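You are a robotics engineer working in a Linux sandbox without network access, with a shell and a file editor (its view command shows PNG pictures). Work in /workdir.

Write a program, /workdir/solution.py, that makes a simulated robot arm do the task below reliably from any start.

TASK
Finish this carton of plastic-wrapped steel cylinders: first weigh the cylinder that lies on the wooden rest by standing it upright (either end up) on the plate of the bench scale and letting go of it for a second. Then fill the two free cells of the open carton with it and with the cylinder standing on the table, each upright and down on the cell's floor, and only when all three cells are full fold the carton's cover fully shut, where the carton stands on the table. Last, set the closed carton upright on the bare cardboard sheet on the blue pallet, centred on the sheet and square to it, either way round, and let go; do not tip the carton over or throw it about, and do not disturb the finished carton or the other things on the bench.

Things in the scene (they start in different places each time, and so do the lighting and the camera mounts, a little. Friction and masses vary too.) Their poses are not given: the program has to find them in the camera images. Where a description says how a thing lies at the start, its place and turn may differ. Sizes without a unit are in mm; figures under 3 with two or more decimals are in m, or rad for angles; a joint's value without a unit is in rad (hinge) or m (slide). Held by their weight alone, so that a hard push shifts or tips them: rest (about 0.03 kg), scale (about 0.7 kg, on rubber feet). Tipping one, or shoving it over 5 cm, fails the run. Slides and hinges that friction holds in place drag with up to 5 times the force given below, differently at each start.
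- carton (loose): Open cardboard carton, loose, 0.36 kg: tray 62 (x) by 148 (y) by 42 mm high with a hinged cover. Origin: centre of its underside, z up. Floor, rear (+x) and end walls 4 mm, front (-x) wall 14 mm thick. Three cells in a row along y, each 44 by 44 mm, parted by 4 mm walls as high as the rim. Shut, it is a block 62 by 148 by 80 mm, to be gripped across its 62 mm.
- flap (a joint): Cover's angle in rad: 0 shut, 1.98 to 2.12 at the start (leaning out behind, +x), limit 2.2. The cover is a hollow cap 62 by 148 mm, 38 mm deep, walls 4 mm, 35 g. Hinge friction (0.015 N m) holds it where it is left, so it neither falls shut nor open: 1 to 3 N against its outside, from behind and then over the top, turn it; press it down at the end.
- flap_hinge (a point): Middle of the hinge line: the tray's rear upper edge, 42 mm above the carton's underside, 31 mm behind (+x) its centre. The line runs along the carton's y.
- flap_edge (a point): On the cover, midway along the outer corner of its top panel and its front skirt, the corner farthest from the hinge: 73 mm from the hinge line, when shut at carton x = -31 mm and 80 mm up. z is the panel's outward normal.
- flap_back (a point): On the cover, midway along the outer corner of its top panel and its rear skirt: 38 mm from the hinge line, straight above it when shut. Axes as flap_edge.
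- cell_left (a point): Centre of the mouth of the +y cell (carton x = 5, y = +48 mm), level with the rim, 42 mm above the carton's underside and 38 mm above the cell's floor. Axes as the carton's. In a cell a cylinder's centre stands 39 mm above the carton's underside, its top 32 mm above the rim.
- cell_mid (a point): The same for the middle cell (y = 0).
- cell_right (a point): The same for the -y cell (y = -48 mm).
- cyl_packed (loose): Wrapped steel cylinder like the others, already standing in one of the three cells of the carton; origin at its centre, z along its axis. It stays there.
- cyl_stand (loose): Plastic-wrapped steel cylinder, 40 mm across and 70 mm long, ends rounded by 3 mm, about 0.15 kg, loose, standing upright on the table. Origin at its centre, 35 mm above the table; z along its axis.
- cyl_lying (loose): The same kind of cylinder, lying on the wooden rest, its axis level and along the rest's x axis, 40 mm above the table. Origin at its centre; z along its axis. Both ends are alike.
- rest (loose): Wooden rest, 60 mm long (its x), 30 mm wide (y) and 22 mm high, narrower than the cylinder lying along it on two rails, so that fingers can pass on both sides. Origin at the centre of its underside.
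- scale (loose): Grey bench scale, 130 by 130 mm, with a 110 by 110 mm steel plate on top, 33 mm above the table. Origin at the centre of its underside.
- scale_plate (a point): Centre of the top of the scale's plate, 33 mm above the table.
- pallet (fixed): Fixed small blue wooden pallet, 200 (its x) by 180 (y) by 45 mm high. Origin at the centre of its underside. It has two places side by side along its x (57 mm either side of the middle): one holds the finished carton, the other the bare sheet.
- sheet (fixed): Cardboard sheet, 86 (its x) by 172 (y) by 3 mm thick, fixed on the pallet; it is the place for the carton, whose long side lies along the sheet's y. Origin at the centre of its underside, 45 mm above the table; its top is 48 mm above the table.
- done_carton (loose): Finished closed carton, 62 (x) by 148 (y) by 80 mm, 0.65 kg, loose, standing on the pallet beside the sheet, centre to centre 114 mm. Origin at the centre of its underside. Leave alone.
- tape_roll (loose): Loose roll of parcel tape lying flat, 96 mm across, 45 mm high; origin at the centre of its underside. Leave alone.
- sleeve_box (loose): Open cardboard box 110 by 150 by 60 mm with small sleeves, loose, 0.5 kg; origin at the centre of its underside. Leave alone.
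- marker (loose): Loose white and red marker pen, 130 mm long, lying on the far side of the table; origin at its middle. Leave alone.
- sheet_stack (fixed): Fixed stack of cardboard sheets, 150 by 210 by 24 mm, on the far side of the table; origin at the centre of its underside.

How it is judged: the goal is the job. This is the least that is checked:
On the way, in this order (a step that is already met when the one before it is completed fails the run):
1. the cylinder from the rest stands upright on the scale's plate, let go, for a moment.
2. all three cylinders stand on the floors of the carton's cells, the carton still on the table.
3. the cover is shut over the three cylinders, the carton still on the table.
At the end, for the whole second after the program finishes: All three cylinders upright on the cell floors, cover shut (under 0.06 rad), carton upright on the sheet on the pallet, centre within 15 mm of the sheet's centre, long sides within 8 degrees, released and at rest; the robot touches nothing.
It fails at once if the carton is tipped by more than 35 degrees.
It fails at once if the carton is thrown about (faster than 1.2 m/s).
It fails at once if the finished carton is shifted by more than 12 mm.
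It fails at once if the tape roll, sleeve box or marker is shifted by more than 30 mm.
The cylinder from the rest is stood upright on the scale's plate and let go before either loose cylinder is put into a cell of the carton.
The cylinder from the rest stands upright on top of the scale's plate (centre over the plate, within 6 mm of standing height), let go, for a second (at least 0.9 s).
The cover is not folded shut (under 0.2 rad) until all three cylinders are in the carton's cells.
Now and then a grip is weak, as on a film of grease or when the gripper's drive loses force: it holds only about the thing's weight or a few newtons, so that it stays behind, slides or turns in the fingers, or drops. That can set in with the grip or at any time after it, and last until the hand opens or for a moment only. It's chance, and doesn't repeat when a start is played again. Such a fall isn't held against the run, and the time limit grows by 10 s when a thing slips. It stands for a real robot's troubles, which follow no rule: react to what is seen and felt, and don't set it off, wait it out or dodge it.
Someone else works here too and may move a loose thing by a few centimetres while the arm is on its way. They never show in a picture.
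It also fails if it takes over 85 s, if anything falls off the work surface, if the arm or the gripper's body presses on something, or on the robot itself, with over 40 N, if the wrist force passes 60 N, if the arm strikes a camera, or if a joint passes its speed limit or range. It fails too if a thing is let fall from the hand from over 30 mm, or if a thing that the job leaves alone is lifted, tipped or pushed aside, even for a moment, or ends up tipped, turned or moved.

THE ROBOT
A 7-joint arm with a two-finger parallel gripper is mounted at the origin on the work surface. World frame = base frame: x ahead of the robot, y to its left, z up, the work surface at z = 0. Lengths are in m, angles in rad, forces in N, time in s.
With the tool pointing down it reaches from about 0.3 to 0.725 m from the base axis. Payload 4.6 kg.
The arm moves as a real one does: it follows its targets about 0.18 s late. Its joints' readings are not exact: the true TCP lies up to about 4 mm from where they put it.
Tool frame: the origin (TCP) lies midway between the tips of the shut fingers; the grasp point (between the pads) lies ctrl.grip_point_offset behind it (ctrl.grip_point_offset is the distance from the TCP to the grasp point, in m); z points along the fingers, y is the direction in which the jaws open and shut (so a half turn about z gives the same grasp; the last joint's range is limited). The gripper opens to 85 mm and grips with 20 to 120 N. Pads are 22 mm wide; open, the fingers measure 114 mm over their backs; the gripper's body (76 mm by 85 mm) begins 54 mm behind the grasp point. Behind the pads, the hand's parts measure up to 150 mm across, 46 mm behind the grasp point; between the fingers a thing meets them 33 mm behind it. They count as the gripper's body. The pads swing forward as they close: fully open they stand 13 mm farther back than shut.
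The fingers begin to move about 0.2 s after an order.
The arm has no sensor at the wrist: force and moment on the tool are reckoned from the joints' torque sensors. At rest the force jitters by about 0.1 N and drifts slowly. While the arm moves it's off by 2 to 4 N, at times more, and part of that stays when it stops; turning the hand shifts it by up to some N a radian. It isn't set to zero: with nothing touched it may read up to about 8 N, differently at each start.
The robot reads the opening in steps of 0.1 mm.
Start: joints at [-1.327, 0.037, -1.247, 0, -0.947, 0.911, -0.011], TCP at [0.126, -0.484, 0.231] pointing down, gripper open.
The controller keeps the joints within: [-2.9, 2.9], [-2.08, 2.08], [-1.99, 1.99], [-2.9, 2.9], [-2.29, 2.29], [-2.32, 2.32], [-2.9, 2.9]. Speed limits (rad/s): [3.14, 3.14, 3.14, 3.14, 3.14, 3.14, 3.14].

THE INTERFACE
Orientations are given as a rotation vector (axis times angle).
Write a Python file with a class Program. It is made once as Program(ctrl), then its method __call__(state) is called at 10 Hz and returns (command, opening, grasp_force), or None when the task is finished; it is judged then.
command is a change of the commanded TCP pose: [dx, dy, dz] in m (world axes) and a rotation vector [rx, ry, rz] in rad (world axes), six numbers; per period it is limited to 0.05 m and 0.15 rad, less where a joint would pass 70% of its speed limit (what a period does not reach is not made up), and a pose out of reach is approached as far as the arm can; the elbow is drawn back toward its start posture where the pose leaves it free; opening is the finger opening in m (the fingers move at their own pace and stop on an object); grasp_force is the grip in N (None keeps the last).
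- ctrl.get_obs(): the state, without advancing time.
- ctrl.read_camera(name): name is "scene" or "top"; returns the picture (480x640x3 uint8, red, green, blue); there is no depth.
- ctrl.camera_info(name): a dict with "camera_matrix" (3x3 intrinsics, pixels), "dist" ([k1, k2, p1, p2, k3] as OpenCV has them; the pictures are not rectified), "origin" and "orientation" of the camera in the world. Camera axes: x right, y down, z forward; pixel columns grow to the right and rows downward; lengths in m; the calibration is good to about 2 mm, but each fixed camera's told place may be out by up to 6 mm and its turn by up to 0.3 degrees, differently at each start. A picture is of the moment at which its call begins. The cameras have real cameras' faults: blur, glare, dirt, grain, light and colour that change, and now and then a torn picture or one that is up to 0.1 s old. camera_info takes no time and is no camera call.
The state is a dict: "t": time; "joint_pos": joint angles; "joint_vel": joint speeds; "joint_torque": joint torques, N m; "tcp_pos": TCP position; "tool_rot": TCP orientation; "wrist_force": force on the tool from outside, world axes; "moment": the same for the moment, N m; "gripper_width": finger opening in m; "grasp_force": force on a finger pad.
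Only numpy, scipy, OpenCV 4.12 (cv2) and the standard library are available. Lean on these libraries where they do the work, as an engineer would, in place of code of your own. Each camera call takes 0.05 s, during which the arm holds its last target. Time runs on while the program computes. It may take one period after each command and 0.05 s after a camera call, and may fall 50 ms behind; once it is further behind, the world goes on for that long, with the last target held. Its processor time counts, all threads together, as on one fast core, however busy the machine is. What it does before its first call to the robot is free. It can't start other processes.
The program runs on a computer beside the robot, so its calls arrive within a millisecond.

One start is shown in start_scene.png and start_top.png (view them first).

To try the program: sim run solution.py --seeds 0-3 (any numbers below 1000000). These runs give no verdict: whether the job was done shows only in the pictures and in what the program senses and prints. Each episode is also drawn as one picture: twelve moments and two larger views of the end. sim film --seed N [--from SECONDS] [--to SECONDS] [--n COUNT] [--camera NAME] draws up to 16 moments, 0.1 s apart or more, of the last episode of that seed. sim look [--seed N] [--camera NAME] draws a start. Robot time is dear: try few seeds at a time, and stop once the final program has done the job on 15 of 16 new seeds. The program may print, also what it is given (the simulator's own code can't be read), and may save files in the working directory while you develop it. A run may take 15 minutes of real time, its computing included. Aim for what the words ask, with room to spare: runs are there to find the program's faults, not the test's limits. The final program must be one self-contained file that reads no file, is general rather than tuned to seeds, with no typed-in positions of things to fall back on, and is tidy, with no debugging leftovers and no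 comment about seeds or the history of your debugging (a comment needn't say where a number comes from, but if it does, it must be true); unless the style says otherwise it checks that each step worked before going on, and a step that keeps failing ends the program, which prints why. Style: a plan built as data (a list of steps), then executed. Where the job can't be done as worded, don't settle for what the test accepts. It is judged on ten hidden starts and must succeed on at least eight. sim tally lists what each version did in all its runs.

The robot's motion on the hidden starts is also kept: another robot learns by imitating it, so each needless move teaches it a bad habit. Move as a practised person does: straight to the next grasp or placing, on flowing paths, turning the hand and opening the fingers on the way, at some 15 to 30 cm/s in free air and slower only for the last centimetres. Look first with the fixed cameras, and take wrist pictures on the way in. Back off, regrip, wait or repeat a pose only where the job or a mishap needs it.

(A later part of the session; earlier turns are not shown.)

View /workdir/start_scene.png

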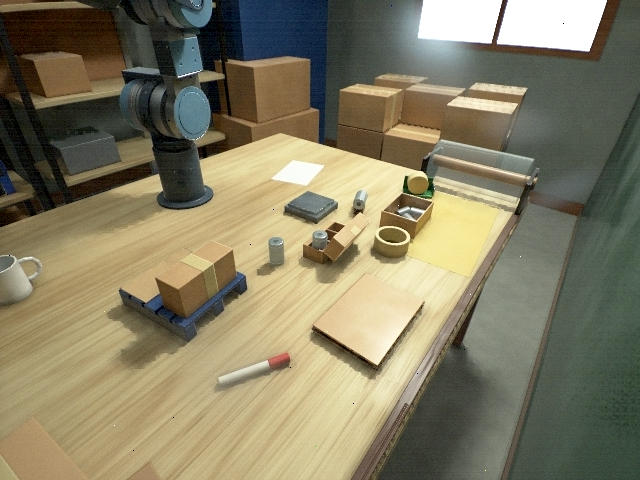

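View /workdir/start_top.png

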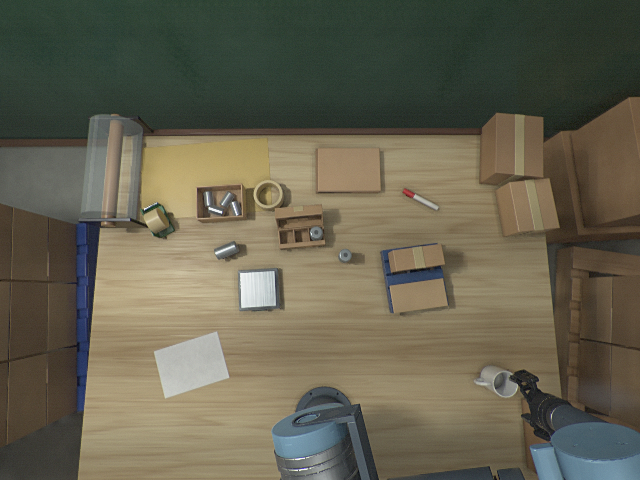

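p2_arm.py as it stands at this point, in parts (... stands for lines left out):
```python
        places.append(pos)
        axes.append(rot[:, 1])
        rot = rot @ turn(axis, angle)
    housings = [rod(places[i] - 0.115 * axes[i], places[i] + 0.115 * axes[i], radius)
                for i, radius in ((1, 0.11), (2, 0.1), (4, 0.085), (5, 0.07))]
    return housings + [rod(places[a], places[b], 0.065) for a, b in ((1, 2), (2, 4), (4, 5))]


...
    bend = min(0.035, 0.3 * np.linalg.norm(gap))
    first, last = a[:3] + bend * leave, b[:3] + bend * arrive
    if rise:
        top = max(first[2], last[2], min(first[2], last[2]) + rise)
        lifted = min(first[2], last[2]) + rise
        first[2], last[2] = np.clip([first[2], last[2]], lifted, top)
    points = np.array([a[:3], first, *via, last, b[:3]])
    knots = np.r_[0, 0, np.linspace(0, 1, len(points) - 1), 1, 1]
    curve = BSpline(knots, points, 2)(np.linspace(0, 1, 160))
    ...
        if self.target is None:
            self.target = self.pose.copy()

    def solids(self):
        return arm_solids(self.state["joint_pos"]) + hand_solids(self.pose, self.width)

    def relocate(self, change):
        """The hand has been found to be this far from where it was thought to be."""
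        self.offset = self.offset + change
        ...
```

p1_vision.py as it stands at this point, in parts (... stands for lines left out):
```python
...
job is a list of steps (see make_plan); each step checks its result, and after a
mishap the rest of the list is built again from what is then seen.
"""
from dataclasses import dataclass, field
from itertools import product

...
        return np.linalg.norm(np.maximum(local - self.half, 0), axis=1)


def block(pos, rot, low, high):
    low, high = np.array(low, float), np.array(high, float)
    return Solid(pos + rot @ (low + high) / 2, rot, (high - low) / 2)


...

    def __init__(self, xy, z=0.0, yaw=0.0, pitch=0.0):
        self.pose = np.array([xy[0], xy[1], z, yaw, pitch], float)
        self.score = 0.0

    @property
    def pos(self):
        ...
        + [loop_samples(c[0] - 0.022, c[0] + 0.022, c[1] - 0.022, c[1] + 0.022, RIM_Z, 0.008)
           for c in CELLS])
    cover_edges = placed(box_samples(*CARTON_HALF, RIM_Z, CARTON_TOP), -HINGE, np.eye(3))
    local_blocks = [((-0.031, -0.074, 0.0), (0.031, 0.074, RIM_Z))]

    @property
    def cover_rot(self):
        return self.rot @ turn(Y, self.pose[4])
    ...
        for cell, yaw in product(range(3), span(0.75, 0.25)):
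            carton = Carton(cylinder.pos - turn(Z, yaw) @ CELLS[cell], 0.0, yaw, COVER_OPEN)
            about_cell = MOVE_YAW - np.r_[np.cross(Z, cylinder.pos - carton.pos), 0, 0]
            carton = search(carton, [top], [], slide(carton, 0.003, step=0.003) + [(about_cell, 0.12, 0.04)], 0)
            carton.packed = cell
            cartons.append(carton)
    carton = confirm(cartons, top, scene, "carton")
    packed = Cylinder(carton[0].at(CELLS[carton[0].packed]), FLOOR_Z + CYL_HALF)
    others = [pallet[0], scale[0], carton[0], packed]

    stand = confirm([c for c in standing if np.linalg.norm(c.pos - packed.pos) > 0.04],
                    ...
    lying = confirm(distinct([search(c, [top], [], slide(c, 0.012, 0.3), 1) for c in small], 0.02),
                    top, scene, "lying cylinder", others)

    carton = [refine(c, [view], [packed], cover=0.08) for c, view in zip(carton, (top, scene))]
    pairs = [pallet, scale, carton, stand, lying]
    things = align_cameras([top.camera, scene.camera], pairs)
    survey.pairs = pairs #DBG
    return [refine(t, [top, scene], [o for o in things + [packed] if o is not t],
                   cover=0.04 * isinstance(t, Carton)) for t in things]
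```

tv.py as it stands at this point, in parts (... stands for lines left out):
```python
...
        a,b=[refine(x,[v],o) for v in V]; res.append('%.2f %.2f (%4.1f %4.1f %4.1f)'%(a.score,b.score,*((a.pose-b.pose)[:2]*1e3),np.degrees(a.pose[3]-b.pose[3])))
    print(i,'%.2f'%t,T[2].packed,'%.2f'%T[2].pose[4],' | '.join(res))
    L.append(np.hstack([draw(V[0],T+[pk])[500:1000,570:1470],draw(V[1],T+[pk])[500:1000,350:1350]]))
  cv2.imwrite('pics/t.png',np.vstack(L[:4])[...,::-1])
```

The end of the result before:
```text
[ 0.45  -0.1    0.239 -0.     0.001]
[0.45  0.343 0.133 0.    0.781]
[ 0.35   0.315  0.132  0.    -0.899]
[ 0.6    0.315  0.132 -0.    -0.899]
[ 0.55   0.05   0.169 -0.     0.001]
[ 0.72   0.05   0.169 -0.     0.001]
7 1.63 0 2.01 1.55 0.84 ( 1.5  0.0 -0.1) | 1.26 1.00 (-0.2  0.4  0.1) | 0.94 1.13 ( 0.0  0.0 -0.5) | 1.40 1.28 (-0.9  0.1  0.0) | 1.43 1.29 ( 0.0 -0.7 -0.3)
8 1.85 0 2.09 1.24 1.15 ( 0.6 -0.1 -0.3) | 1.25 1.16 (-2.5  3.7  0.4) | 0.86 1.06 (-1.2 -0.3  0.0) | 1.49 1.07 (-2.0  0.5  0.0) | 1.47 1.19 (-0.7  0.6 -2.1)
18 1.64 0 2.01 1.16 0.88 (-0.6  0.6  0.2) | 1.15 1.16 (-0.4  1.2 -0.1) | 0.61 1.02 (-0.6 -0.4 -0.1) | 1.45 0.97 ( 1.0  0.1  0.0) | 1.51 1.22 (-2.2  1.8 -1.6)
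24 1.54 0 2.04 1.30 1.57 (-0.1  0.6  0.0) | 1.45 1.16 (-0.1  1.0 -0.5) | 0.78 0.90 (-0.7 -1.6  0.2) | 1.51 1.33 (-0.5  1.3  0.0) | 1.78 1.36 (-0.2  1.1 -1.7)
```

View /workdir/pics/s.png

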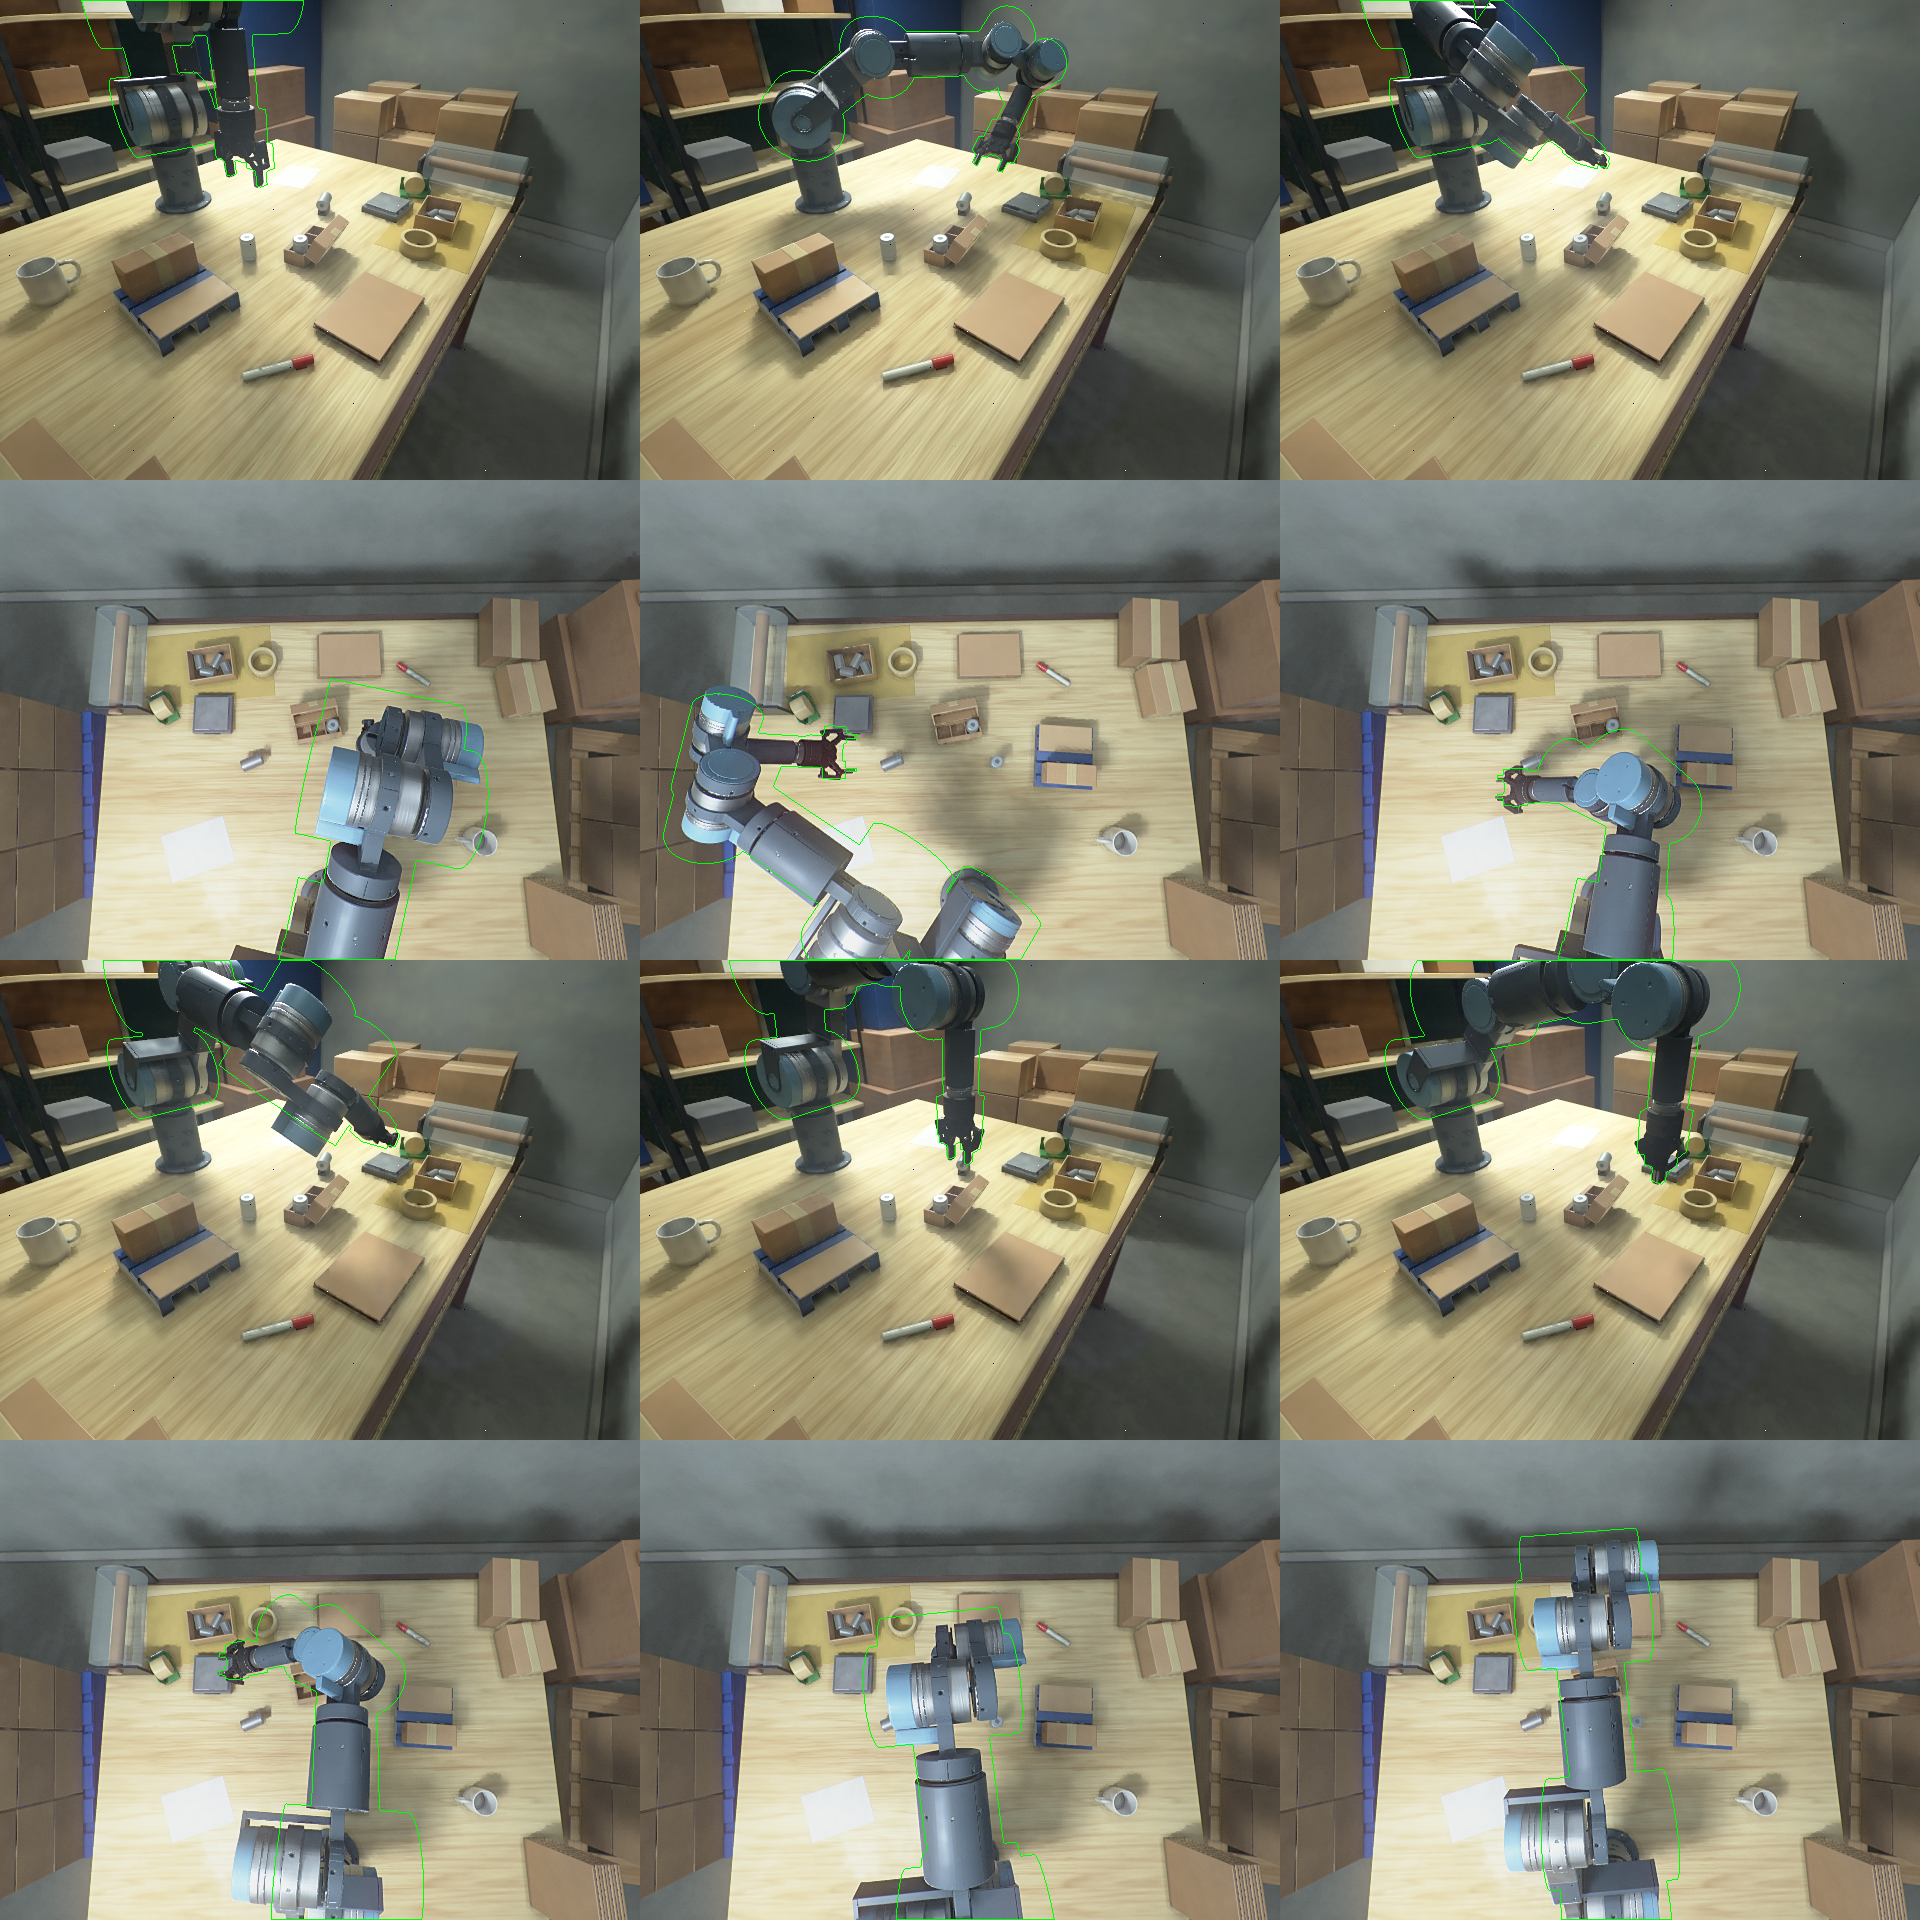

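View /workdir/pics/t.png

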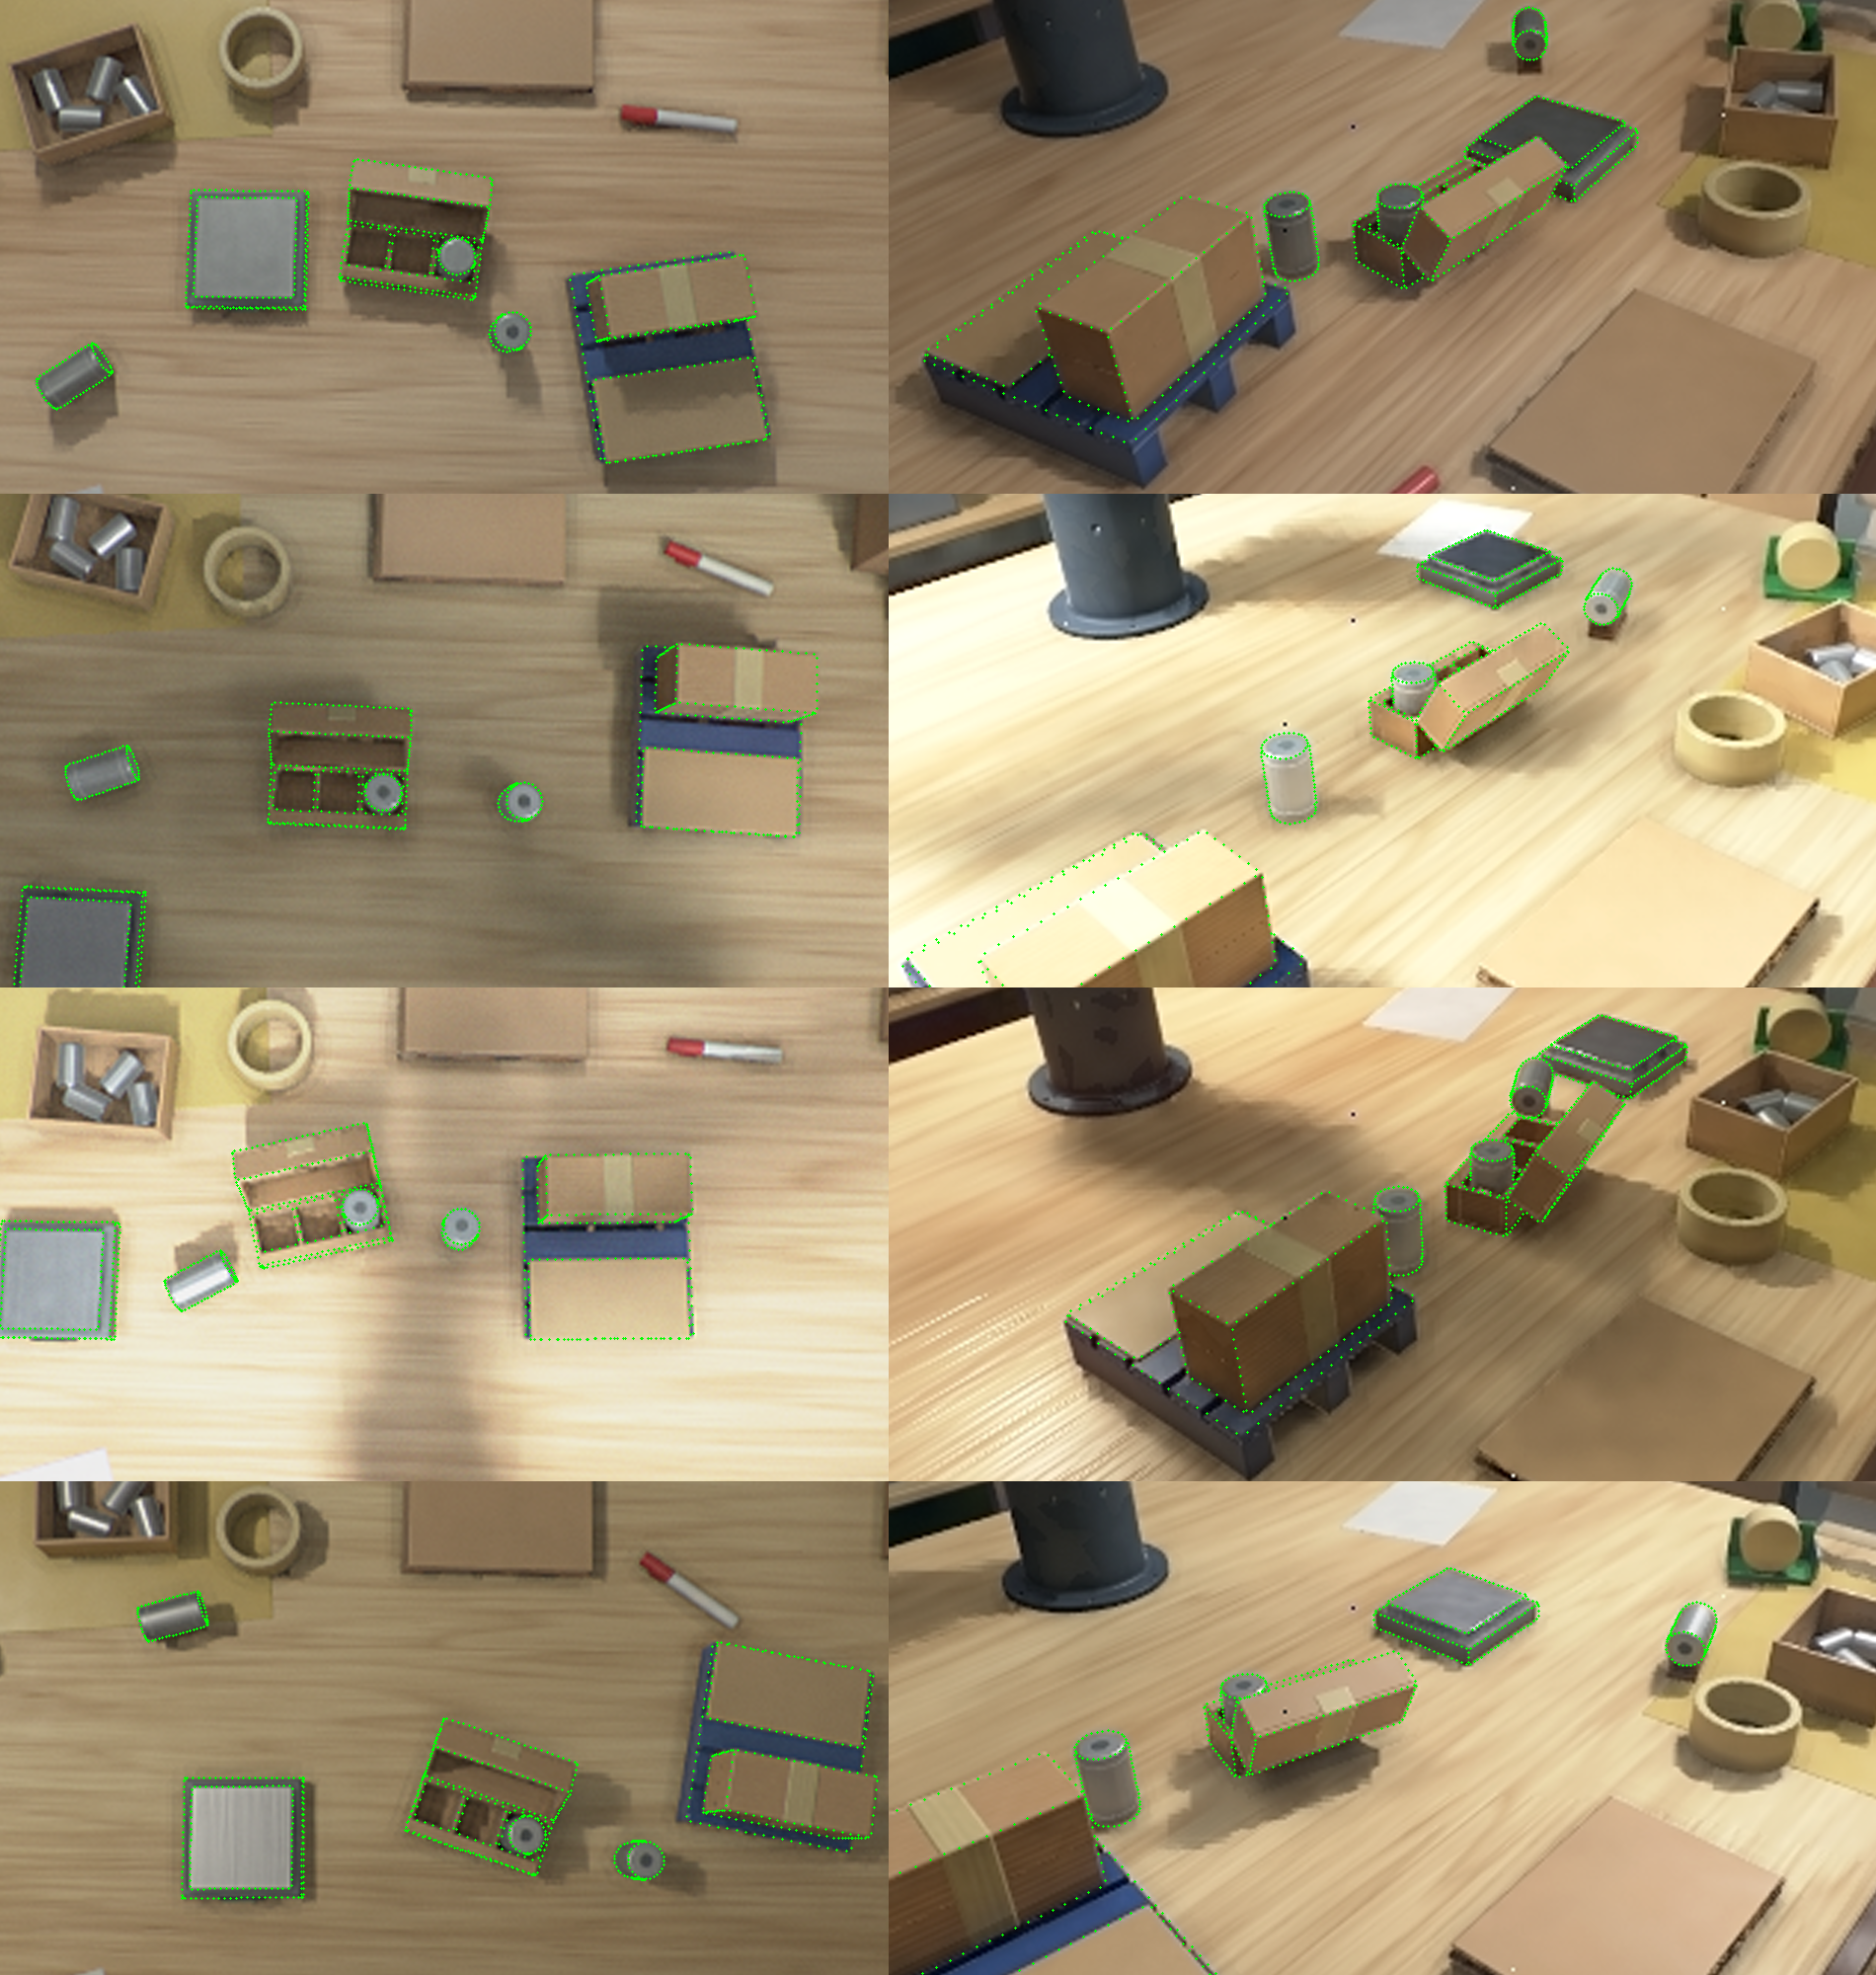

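```bash
cd /workdir; python3 - <<'E'
s=open('p2_arm.py').read()
a=s.index("    housings = ["); b=s.index("    return housings")
s=s[:a]+'''    housings = [rod(places[i] + low * axes[i], places[i] + high * axes[i], radius) for i, low, high, radius
                in ((1, -0.13, 0.08, 0.1), (2, -0.05, 0.15, 0.09), (4, -0.095, 0.1, 0.07), (5, -0.15, 0.04, 0.06))]
'''+s[b:]
s=s.replace('''        top = max(first[2], last[2], min(first[2], last[2]) + rise)
        lifted = min(first[2], last[2]) + rise
        first[2], last[2] = np.clip([first[2], last[2]], lifted, top)
''','''        first[2], last[2] = np.maximum([first[2], last[2]], min(first[2], last[2]) + rise)
''')
open('p2_arm.py','w').write(s)
s=open('p1_vision.py').read()
s=s.replace('''

def block(''','''
    def points(self, n):
        """Points spread through the solid."""
        local = grid(*[np.linspace(-1, 1, n)] * 3)
        if self.is_round:
            local[:, :2] /= np.maximum(np.linalg.norm(local[:, :2], axis=1, keepdims=True), 1)
        return self.centre + local * self.half @ self.rot.T


def block(''',1)
s=s.replace('''    def solids(self):
        cover = block(self.at(HINGE), self.cover_rot, (-0.062, -0.074, 0.0), (0.0, 0.074, 0.038))
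        return super().solids() + [cover]
''','''    def cylinder_in(self, cell):
        return Cylinder(self.at(CELLS[cell]), self.pose[2] + FLOOR_Z + CYL_HALF)

    def solids(self):
        cover = block(self.at(HINGE), self.cover_rot, (-0.062, -0.074, 0.0), (0.0, 0.074, 0.038))
        return super().solids() + [cover] + [self.cylinder_in(cell).solids()[0] for cell in self.filled]
''')
s=s.replace('''    local_blocks = [((-0.031, -0.074, 0.0), (0.031, 0.074, RIM_Z))]
''','''    local_blocks = [((-0.031, -0.074, 0.0), (0.031, 0.074, RIM_Z))]
    filled = ()
''')
s=s.replace('''            carton = search(carton, [top], [], slide(carton, 0.003, step=0.003) + [(about_cell, 0.12, 0.04)], 0)
            carton.packed = cell
            cartons.append(carton)
''','''            carton.filled = (cell,)
            cartons.append(search(carton, [top], [], slide(carton, 0.003, step=0.003) + [(about_cell, 0.12, 0.04)], 0))
''')
s=s.replace("packed = Cylinder(carton[0].at(CELLS[carton[0].packed]), FLOOR_Z + CYL_HALF)","packed = carton[0].cylinder_in(carton[0].filled[0])")
s=s.replace("scale[0], carton[0], packed]","scale[0], carton[0]]").replace("refine(c, [view], [packed], cover","refine(c, [view], cover").replace("things + [packed] if","things if").replace("    survey.pairs = pairs #DBG\n","")
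s=s.replace("        self.score = 0.0\n","        self.score = self.seen = 0.0\n")
open('p1_vision.py','w').write(s)
E
sed -i 's/T\[2\].packed/T[2].filled[0]/g' tv.py
cat > p3_job.py <<'E'


# ---------------------------------------------------------------- the job

PICK_LEAN = 0.66           # lean of the hand on a lying cylinder; the rest of the quarter turn follows
CYL_GRIP_Z = 0.032         # grasp point above a standing cylinder's centre
CARTON_GRIP_Z = 0.049      # deep enough for the pads to hold the tray as well as the cover
CYL_FORCE, CARTON_FORCE = 60.0, 100.0
TRAVEL_Z = 0.065           # above the tape roll and the sleeve box
WEIGH_TIME = 1.3
SHUT = 0.12                # a cover seen below this angle counts as down
TRIES = 3


@dataclass(frozen=True)
class Step:
    action: str
    thing: str


def make_plan(job):
    """The steps that are still to do, from how things are known to be."""
    plan = []
    for name, cylinder in job.loose.items():
        to_weigh = name == "cylinder from the rest" and not job.weighed
        if to_weigh or not cylinder.upright:
            plan += [Step("grip_standing" if cylinder.upright else "grip_lying", name),
                     Step("stand_on_scale", name), Step("weigh", name)]
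        plan += [Step("grip_standing", name), Step("put_in_cell", name)]
    if job.carton.pose[4] > SHUT:
        plan.append(Step("fold_cover", "carton"))
    return plan + [Step("grip_carton", "carton"), Step("set_on_sheet", "carton")]


class Job:
    """What is known about the bench, and the steps as generators of commands."""

    def __init__(self, ctrl, arm):
        self.ctrl, self.arm = ctrl, arm
        self.cameras = {name: Camera(ctrl.camera_info(name)) for name in ("top", "scene")}
        self.weighed = False
        self.grip = None       # the held cylinder's centre in the hand's axes, and its lean from the hand

    def run(self):
        self.first_views = [View(camera, np.median([self.ctrl.read_camera(name) for _ in range(3)], axis=0)
                                 .astype(np.uint8)) for name, camera in self.cameras.items()]
        self.pallet, self.scale, self.carton, standing, lying = survey(*self.first_views)
        self.loose = {"cylinder from the rest": lying, "cylinder from the table": standing}
        yield from self.arm.command(self.arm.target)
        plan, failures = make_plan(self), Counter()
        while plan:
            step = plan.pop(0)
            try:
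                yield from getattr(self, step.action)(step.thing)
            except Mishap as mishap:
                print(f"{self.arm.time:.1f} s: {step.action} ({step.thing}) failed: {mishap}")
                failures[step] += 1
                if failures[step] > TRIES:
                    raise Mishap(f"{step.action} keeps failing") from mishap
                yield from self.recover(step.thing)
                plan = make_plan(self)

    # ------------------------------------------------------------ looking

    def look(self, *names):
        blockers = self.arm.solids()
        return [View(self.cameras[name], self.ctrl.read_camera(name), blockers) for name in names or ["scene"]]

    def things(self, *without):
        """Everything known on the bench, but for the things of the given names."""
        known = {"pallet": self.pallet, "scale": self.scale, "carton": self.carton, **self.loose}
        return [thing for name, thing in known.items() if name not in without]

    def thing(self, name):
        return self.loose[name] if name in self.loose else getattr(self, name)

    def update(self, name, thing):
        if name in self.loose:
            self.loose[name] = thing
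        else:
            setattr(self, name, thing)

    def find_moved(self, name):
        """The thing at a clearly better place than the known one, or None."""
        thing, others = self.thing(name), self.things(name)
        views = self.look()
        here = refine(thing, views, others)
        if here.seen < 0.45:
            views += self.look("top")
            here = refine(thing, views, others)
        if here.seen < 0.25 or here.score > 0.9 * thing.score:
            return None
        there = refine(search(thing, views, others, slide(thing, 0.06, 0.32), 1), views, others)
        clearly = there.score > max(1.25 * here.score, 0.55 * thing.score) and there.seen > 0.25
        return there if clearly and np.linalg.norm((there.pose - thing.pose) * METRIC) > 0.004 else None

    def tracker(self, name, goal, near=0.3, until=0.02):
        """A watch for Arm.follow that keeps goal() on a thing which someone may move."""
        due = 0.0

        def watch(left):
            nonlocal due
            if not until < left < near or self.arm.time < due:
                return None
            due = self.arm.time + (0.2 if left < 0.14 else 0.45)
            first = self.find_moved(name)
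            second = first and self.find_moved(name)
            if not second or np.linalg.norm(first.pos - second.pos) > 0.004:
                return None
            print(f"{self.arm.time:.1f} s: the {name} has moved")
            self.update(name, second)
            return goal()

        return watch

    def held(self, pose):
        offset, lean = self.grip
        centre = pose[:3] + hand_rot(pose) @ offset
        return Cylinder(centre, centre[2], pose[3] + np.pi / 2, pose[4] + lean)

    def take(self, cylinder, lean):
        """Note how the cylinder sits in the hand; the jaws have centred it."""
        pose = self.arm.pose
        self.grip = (cylinder.pos - pose[:3]) @ hand_rot(pose) * (0, 1, 1), lean - pose[4]

    def upright_at(self, centre, yaw, grip=None):
        """The hand pose that has the held cylinder upright at this centre."""
        offset, lean = grip or self.grip
        pose = np.r_[centre, yaw, -lean]
        return shifted(pose, -hand_rot(pose) @ offset)

    def measure_held(self, name, views):
        """Compare the held cylinder with its picture: first for a slip, then for where the hand is."""
        expected, others = self.held(self.arm.pose), self.things(name)
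        rot = hand_rot(self.arm.pose)
        near = search(expected, views, others, slide(expected, 0.006, step=0.002), 4)
        slid = search(expected, views, others, [(np.r_[rot[:, 1], 0, 0], 0.016, 0.004), (MOVE_Z, 0.028, 0.004),
                                                (MOVE_PITCH, 0.45, 0.15)])
        slid = refine(slid, views, others)
        if slid.score > max(1.25 * near.score, 0.7) and slid.seen > 0.25:
            print(f"{self.arm.time:.1f} s: the {name} has shifted in the fingers")
            self.take(slid, slid.pose[4])
        elif near.score > 0.5 and near.seen > 0.25:
            self.arm.relocate(near.pos - expected.pos)

    # ------------------------------------------------------------ moving

    def clearance(self, poses, load, without):
        """For each pose, the least distance of the hand and its load from the things on the bench."""
        width = max(self.arm.opening, self.arm.held_width or 0)
        local = np.concatenate([s.points(4) for s in hand_solids(np.zeros(5), width) + load])
        points = np.concatenate([pose[:3] + local @ hand_rot(pose).T for pose in poses])
        gaps = [solid.distance(points) for thing in self.things(*without) for solid in thing.solids()]
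        return np.min(gaps, axis=0).reshape(len(poses), -1).min(1)

    def route(self, goal, lift, drop, load=(), without=(), detours=()):
        """Straight up by lift, over or around whatever is in the way, and straight down by drop."""
        start = self.arm.target
        a, b = shifted(start, lift * Z), shifted(goal, drop * Z)
        via = []
        if abs(heading(a) - heading(b)) > 1.2:
            middle = (heading(a) + heading(b)) / 2
            via = [np.array([0.5 * np.cos(middle), 0.5 * np.sin(middle), max(a[2], b[2])])]
        leave = Z if lift else unit((via[0] if via else b[:3]) - a[:3] + 1e-6 * Z)
        options = [(v, rise) for rise in (0, 0.02) for v in (via, *detours)]
        options += [(via, rise) for rise in (0.04, 0.06, 0.09, 0.12, 0.16)]
        for points, rise in options:
            curve = swoop(a, b, leave, Z, points, rise)
            gaps = self.clearance(curve[np.linspace(0, len(curve) - 1, 24).astype(int)], list(load), without)
            if gaps.min() > min(0.015, gaps[0] - 0.002, gaps[-1] - 0.002):
                break
        return straight(start, a), curve, straight(b, goal)

    def lift_needed(self):
        """How far the empty hand must rise before it can move sideways."""
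        pose = self.arm.target
        lifts = np.arange(0, 0.1, 0.005)
        gaps = self.clearance([shifted(pose, lift * Z) for lift in lifts], [], ())
        high = pose[2] - 0.019 + lifts > TRAVEL_Z
        below = [s.points(2)[:, 2].max() for thing in self.things() for s in thing.solids()
                 if s.distance(pose[None, :3])[0] < 0.02]
        clear = high & (gaps > 0.006) & (pose[2] - 0.019 + lifts > max(below, default=0) + 0.003)
        return lifts[clear.argmax()] if clear.any() else lifts[-1]

    def reach_for(self, name, goal, drop):
        """Bring the open hand down around a thing, following it if it is moved."""
        path = Path(*self.route(goal(), self.lift_needed(), drop), slow=[(drop - 0.005, 0, 0.09)])
        if (yield from self.arm.follow(path, self.tracker(name, goal), feel=drop, touch=7.0)):
            raise Mishap("the fingers came down on something")

    def held_solids(self):
        return self.held(np.zeros(5)).solids()

    # ------------------------------------------------------------ steps

    def lying_grasp(self, cylinder, side):
        yaw = jaw_yaw(cylinder.pose[3] - np.pi / 2, cylinder.pos)
        pose = np.r_[cylinder.pos, yaw, side * PICK_LEAN]
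        return shifted(pose, 0.012 * hand_rot(pose)[:, 2])

    def carton_yaw(self):
        return jaw_yaw(self.carton.pose[3], self.carton.pos)

    def stand_pose(self, name, yaw_now, grip):
        """The cost and hand pose of the handiest way to stand a cylinder on the scale."""
        centre = self.scale.at((PLATE_Z + CYL_HALF) * Z)
        yaws = heading(centre) + 0.4 + span(1.4, 0.1)
        poses = [self.upright_at(centre, yaw, grip) for yaw in yaws]
        costs = np.abs(yaws - yaw_now) + np.abs(yaws - self.carton_yaw()) * 1.1
        costs += 300 * np.maximum(0, 0.025 - self.clearance(poses, [], (name, "scale")))
        costs += [0 if in_arm_range(pose) else 50 for pose in poses]
        return costs.min(), poses[costs.argmin()]

    def grip_lying(self, name):
        def cost(side):
            pose = self.lying_grasp(self.loose[name], side)
            grip = -0.012 * Z, side * (np.pi / 2 - PICK_LEAN)
            hides = (self.cameras["scene"].eye - pose[:3])[:2] @ hand_rot(pose)[:2, 2] > 0
            return (self.stand_pose(name, pose[3], grip)[0] + 2 * hides + 50 * (not in_arm_range(pose))
                    + 400 * max(0, 0.02 - self.clearance([pose], [], (name,))[0]))

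        self.arm.opening = 0.078
        side = min((1, -1), key=cost)
        yield from self.reach_for(name, lambda: self.lying_grasp(self.loose[name], side), 0.06)
        yield from self.arm.close_on(2 * CYL_RADIUS, CYL_FORCE)
        self.take(self.loose[name], side * np.pi / 2)

    def stand_on_scale(self, name):
        yaw = self.stand_pose(name, self.arm.target[3], self.grip)[1][3]

        def goal():
            return self.upright_at(self.scale.at((PLATE_Z + CYL_HALF + 0.025) * Z), yaw)

        lift = max(0.03, TRAVEL_Z + 0.015 - self.held(self.arm.target).pose[2])
        path = Path(*self.route(goal(), lift, 0.005, self.held_solids(), (name,)))
        yield from self.arm.follow(path, self.tracker("scale", goal, 0.45, 0.05))
        down = Path(straight(self.arm.target, shifted(goal(), -0.045 * Z)), slow=[(0.03, 0, CREEP)])
        if not (yield from self.arm.follow(down, feel=0.04)):
            raise Mishap("the scale's plate was not felt")
        self.loose[name] = Cylinder(self.held(self.arm.pose).pos, PLATE_Z + CYL_HALF)
        self.loose[name].score = 1.0
        yield from self.arm.let_go(FULLY_OPEN)

    def standing_grasp(self, name):
        cylinder = self.loose[name]
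        yaws = self.carton_yaw() + np.array([0, 0.3, -0.3, 0.6, -0.6, 0.9, 1.2, 1.5])
        poses = [np.r_[cylinder.pos + CYL_GRIP_Z * Z, jaw_yaw(yaw, cylinder.pos), 0] for yaw in yaws]
        return poses[np.minimum(self.clearance(poses, [], (name,)), 0.01).argmax()]

    def weigh(self, name):
        """Leave the cylinder alone on the plate, while the open hand swings upright around it."""
        end = self.arm.time + WEIGH_TIME
        yield from self.arm.follow(Path(straight(self.arm.target, self.standing_grasp(name))))
        yield from self.arm.settle(0.004)
        cylinder = self.loose[name]
        seen = search(cylinder, self.look(), self.things(name), slide(cylinder, 0.032))
        if seen.score < 0.5:
            raise Mishap("it does not stand on the plate")
        error = seen.pos - cylinder.pos
        if np.linalg.norm(error) < 0.014:
            self.arm.relocate(0.7 * error)
        self.loose[name] = seen
        yield from self.arm.wait(end - self.arm.time)
        self.weighed = True

    def grip_standing(self, name):
        self.arm.opening = FULLY_OPEN
        goal = self.standing_grasp(name)
        error = (goal - self.arm.target) * METRIC
        if np.linalg.norm(error) > 0.03:
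            yield from self.reach_for(name, lambda: self.standing_grasp(name), 0.035)
        elif np.linalg.norm(error) > 0.003:
            yield from self.arm.follow(Path(straight(self.arm.target, goal)))
        yield from self.arm.close_on(2 * CYL_RADIUS, CYL_FORCE)
        self.take(self.loose[name], 0.0)
        expected = self.held(self.arm.pose)
        jaws = np.r_[hand_rot(self.arm.pose)[:, 0], 0, 0]
        seen = search(expected, self.look(), self.things(name), [(jaws, 0.01, 0.002)])
        if seen.score > 0.5:
            self.arm.relocate(seen.pos - expected.pos)

    def put_in_cell(self, name):
        eye = self.cameras["scene"].eye
        cell = max(set(range(3)) - set(self.carton.filled), key=lambda c: np.linalg.norm(self.carton.at(CELLS[c]) - eye))

        def over_cell(bottom):
            return self.upright_at(self.carton.at(CELLS[cell] + (bottom + CYL_HALF) * Z), self.carton_yaw())

        def hover():
            return over_cell(0.082)

        lift = max(0.02, TRAVEL_Z + 0.015 - self.held(self.arm.target).pose[2])
        path = Path(*self.route(hover(), lift, 0.004, self.held_solids(), (name,)))
        yield from self.arm.follow(path, self.tracker("carton", hover, 0.4, 0.03))
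        for _ in range(TRIES + 1):
            yield from self.arm.settle(0.0015)
            yield from self.line_up(name, hover)
            floor = over_cell(FLOOR_Z - 0.005)
            mouth = over_cell(RIM_Z + 0.02)
            way_in = Path(straight(self.arm.target, mouth), straight(mouth, floor), speed=0.12,
                          slow=[(0.049, 0.034, 0.03), (0.01, 0, CREEP)])
            touched = yield from self.arm.follow(way_in, feel=0.065, touch=6.0)
            bottom = self.held(self.arm.pose).pose[2] - CYL_HALF
            if bottom < FLOOR_Z + 0.012:
                break
            print(f"{self.arm.time:.1f} s: the {name} caught on the rim")
            yield from self.arm.follow(Path(straight(self.arm.target, hover())))
        else:
            raise Mishap("it does not go into the cell")
        yield from self.arm.let_go(0.052)
        self.grip = None
        del self.loose[name]
        self.carton.filled += (cell,)

    def line_up(self, name, hover):
        """Measure the carton and the cylinder above it in the same picture."""
        if self.find_moved("carton") and (moved := self.find_moved("carton")):
            self.carton = moved
            yield from self.arm.follow(Path(straight(self.arm.target, hover())))
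            yield from self.arm.settle()
        views = self.look()
        self.carton = refine(self.carton, views, self.things("carton", name) + [self.held(self.arm.pose)], 0.04)
        self.measure_held(name, views)

    def fold_pose(self, angle, inset):
        """The shut fingers' leading corner against the cover at this angle, inset from its outer edge."""
        if angle > np.pi / 2:
            corner = turn(Y, angle) @ (-0.062, 0, 0.038) - inset * Z
        else:
            corner = turn(Y, angle) @ (inset - 0.062, 0, 0.038)
        return np.r_[self.carton.at(HINGE + corner + (0.010, 0, 0.0187)), self.carton_yaw(), 0]

    def fold_cover(self, name):
        def behind():
            return shifted(self.fold_pose(self.carton.pose[4], 0.02), 0.014 * self.carton.rot[:, 0])

        def watch(left):
            if self.arm.pose[2] > CARTON_TOP + 0.02:
                self.arm.opening, self.arm.grip_force = 0.0, 40.0
            return track(left)

        track = self.tracker(name, behind)
        yield from self.arm.follow(Path(*self.route(behind(), self.lift_needed(), 0.035)), watch)
        start = self.carton.pose[4]
        arc = [self.fold_pose(a, np.interp(a, (0, 2.1), (0.009, 0.02))) for a in np.linspace(start, 0, 40)]
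        path = Path([self.arm.target], arc, straight(arc[-1], shifted(arc[-1], -0.008 * Z)),
                    slow=[(0.014, 0, CREEP)], speed=0.12)
        if not (yield from self.arm.follow(path, feel=0.03, touch=7.0)):
            raise Mishap("the cover was not felt to come down")
        error = arc[-1][2] - self.arm.pose[2]
        if abs(error) > 0.006:
            raise Mishap("the cover does not shut")
        self.arm.relocate(error * Z)
        self.carton.pose[4] = 0.0

    def grip_carton(self, name):
        def goal():
            return np.r_[self.carton.at(CARTON_GRIP_Z * Z), self.carton_yaw(), 0]

        self.arm.opening = FULLY_OPEN
        above = shifted(goal(), 0.06 * Z)
        yield from self.arm.follow(Path(*self.route(above, self.lift_needed(), 0.0)))
        while self.arm.width < 0.07:
            yield from self.arm.wait(PERIOD)
        views = self.look()
        self.carton = refine(search(self.carton, views, self.things(name), slide(self.carton, 0.044, 0.3)),
                             views, self.things(name), 0.2)
        if self.carton.pose[4] > SHUT:
            raise Mishap("the cover stands open")
        above = shifted(goal(), 0.05 * Z)
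        path = Path(straight(self.arm.target, above), straight(above, goal()), slow=[(0.045, 0, 0.08)])
        if (yield from self.arm.follow(path, feel=0.06, touch=7.0)):
            raise Mishap("the fingers came down on something")
        yield from self.arm.close_on(2 * CARTON_HALF[0], CARTON_FORCE)

    def set_on_sheet(self, name):
        arm = self.arm
        centre = self.pallet.at(Pallet.sheet)
        along = (self.carton.pos - arm.pose[:3]) @ hand_rot(arm.pose) * (0, 1, 1)
        goal = np.r_[centre - 0.006 * Z, jaw_yaw(self.pallet.pose[3], centre), 0]
        goal = shifted(goal, -hand_rot(goal) @ along)
        load = Carton(along, along[2]).solids()
        lane = self.pallet.rot[:, 1] * np.sign(self.pallet.rot[:, 1] @ (self.carton.pos - centre))
        detours = [[goal[:3] + out * lane + 0.035 * Z] for out in (0.12, 0.18, 0.24)]
        path = Path(*self.route(goal, 0.04, 0.022, load, (name,), detours), slow=[(0.013, 0, CREEP)])
        if not (yield from arm.follow(path, feel=0.022, touch=6.0)):
            raise Mishap("the sheet was not felt")
        self.carton = self.carton.moved_to(np.r_[centre, self.pallet.pose[3], 0])
        yield from arm.let_go(0.08)
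        yield from arm.follow(Path(straight(arm.target, shifted(arm.target, 0.075 * Z))))
        yield from arm.settle(0.01)
        seen = search(self.carton, self.look(), self.things(name), slide(self.carton, 0.024, 0.2))
        print("final", (seen.pose - self.carton.pose).round(4), seen.score, seen.seen)

    def recover(self, name):
        raise Mishap("no recovery")
        yield


class Program:
    def __init__(self, ctrl):
        self.arm = Arm(ctrl.grip_point_offset)
        self.commands = Job(ctrl, self.arm).run()

    def __call__(self, state):
        self.arm.sense(state)
        try:
            return next(self.commands, None)
        except Mishap as mishap:
            print(f"Giving up: {mishap}")
            return None
E
sed -i 's/^from dataclasses/from collections import Counter\nfrom dataclasses/' p1_vision.py
cat > devtail.py <<'E'


# ---- development logging
import pickle, traceback
_P, _search = Program, search
LOG = dict(states=[], looks=[], searches=[], steps=[])
def search(thing, views, others, freedoms, polish=3):
    r = _search(thing, views, others, freedoms, polish)
    if LOG['looks']: LOG['searches'].append((len(LOG['looks'])-1, type(thing).__name__, thing.pose.copy(), r.pose.copy(), r.score, r.seen, len(freedoms), getattr(r,'filled',())))
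    return r
_look = Job.look
def look(self, *names):
    v = _look(self, *names)
    for n, x in zip(names or ['scene'], v): LOG['looks'].append((self.arm.time, n, x.image, self.arm.pose.copy(), self.arm.width, self.arm.state['joint_pos']))
    LOG['cams'] = {n: (c.eye, c.rot, c.matrix, c.dist) for n, c in self.cameras.items()}
    LOG['first'] = [x.image for x in self.first_views]
    return v
Job.look = look
def wrap(n):
    f = getattr(Job, n)
    def g(self, *a):
        LOG['steps'].append((round(self.arm.time,1), n)); self.arm.stepname = n
        return (yield from f(self, *a))
    setattr(Job, n, g)
for n in 'grip_lying stand_on_scale weigh grip_standing put_in_cell fold_cover grip_carton set_on_sheet recover'.split(): wrap(n)
_rel = Arm.relocate
def rel(self, c):
    LOG['steps'].append((round(self.time,1), 'rel' + str((c*1e3).round(1)))); _rel(self, c)
Arm.relocate = rel
class Program(_P):
    def __init__(self, ctrl):
        super().__init__(ctrl); self.key = int(ctrl.camera_info('top')['origin'][0]*1e6)
    def __call__(self, st):
        try: r = super().__call__(st)
        except Exception: traceback.print_exc(); print(traceback.format_exc()); r = None
        a = self.arm
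        LOG['states'].append((st, a.pose.copy(), a.target.copy(), getattr(a,'stepname',''), a.opening))
        if r is not None and 'INJECT' in globals(): r = INJECT(self, st, r)
        n = len(LOG['states'])
        if r is None:
            print('key', self.key, ' '.join('%s:%s' % s for s in LOG['steps']), 'offset', (a.offset*1e3).round(1))
            pickle.dump(LOG, open('logs/%d.pkl' % self.key, 'wb'))
        elif n % 5 == 0:
            f = open('logs/%d.st' % self.key, 'wb' if n == 5 else 'ab'); pickle.dump(LOG['states'][-5:], f); f.close()
        return r
E
cat > build.sh <<'E'
cat p1_vision.py p2_arm.py p3_job.py > solution.py; cat solution.py devtail.py > dev.py
E
cat > show.py <<'E'
import pickle,sys,numpy as np,cv2,os
from solution import *
np.set_printoptions(precision=1,suppress=True,linewidth=220)
key,mode,t0,t1=sys.argv[1],sys.argv[2],float(sys.argv[3]),float(sys.argv[4])
if os.path.exists(f'logs/{key}.pkl'): L=pickle.load(open(f'logs/{key}.pkl','rb'))
else:
    f=open(f'logs/{key}.st','rb'); S=[]
    try:
        while 1: S+=pickle.load(f)
    except EOFError: L={'states':S}
k=np.array([1e3,1e3,1e3,57.3,57.3])
if mode=='s':
    for st,p,tg,n,o in L['states']:
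        if t0<=st['t']<=t1: print('%.2f'%st['t'],n[:9],p*k,((tg-p)*k)[:3],st['wrist_force'],(st['moment']*10)[:2],'%.1f %.0f'%(st['gripper_width']*1e3,st['grasp_force']))
else:
    T=[]
    for i,(t,n,im,pose,w,q) in enumerate(L['looks']):
        if not t0<=t<=t1: continue
        ss=[s for s in L['searches'] if s[0]==i]
        for s in ss:
            if mode=='v': print('%.2f'%t,n,s[1],s[6],s[3]*k,(s[3]-s[2])*k,'%.2f seen %.2f'%s[4:6])
        if not ss: continue
        c=Camera.__new__(Camera); c.eye,c.rot,c.matrix,c.dist=L['cams'][n]
        Z4=4; big=cv2.resize(im,None,fx=Z4,fy=Z4,interpolation=cv2.INTER_CUBIC)
        last={s[1]:s for s in ss}
        for s in last.values():
            th=globals()[s[1]](s[3][:2],*s[3][2:]); th.filled=s[7]; e=th.edges(c.eye)[:,0]; ok=np.ones(len(e),bool)
            for so in th.solids()+hand_solids(pose,w)+arm_solids(q): ok&=~so.hides(e,c.eye)
            if ok.any():
              for u in c.project(e[ok]): cv2.circle(big,tuple(np.round((u+.5)*Z4-.5).astype(int)),1,(0,255,0),-1)
        u=(c.project(th.pos+.02*Z)[0]*Z4).astype(int); u=np.clip(u,200,(2360,1720)); crop=big[u[1]-200:u[1]+200,u[0]-200:u[0]+200].copy()
        cv2.putText(crop,'%.2f %.2f'%(t,s[4]),(5,20),0,.7,(255,0,0),2); T.append(crop)
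    if len(T)>20: T=[T[int(j)] for j in np.linspace(0,len(T)-1,20)]
    while len(T)%5: T.append(T[0]*0)
    cv2.imwrite('pics/t.png',np.vstack([np.hstack(T[i:i+5]) for i in range(0,len(T),5)])[...,::-1])
E
mkdir -p logs; sh build.sh; time sim run dev.py --seeds 1
```

```text
seed 1: ran (14.13 s, 0.53 s of it while the program computed)
  peaks (forces smoothed over 0.04 s; joint_speed as a share of its limit): {'wrist_N': 20.34, 'joint_speed': 0.36}
  printed:
    12.8 s: put_in_cell (cylinder from the rest) failed: it slipped out of the fingers
    Giving up: no recovery
    key 372419 0.9:grip_lying 6.2:stand_on_scale 10.0:weigh 11.4:rel[-1.4 -0.7  0. ] 11.4:grip_standing 12.2:rel[1.2 0.2 0. ] 12.2:put_in_cell 12.8:recover offset [-0.2 -0.5  0. ]
seed 1 drawn, picture: /workdir/pics/film_34_1.png
1 run

real	1m4.805s
user	0m0.052s
sys	0m0.004s
```

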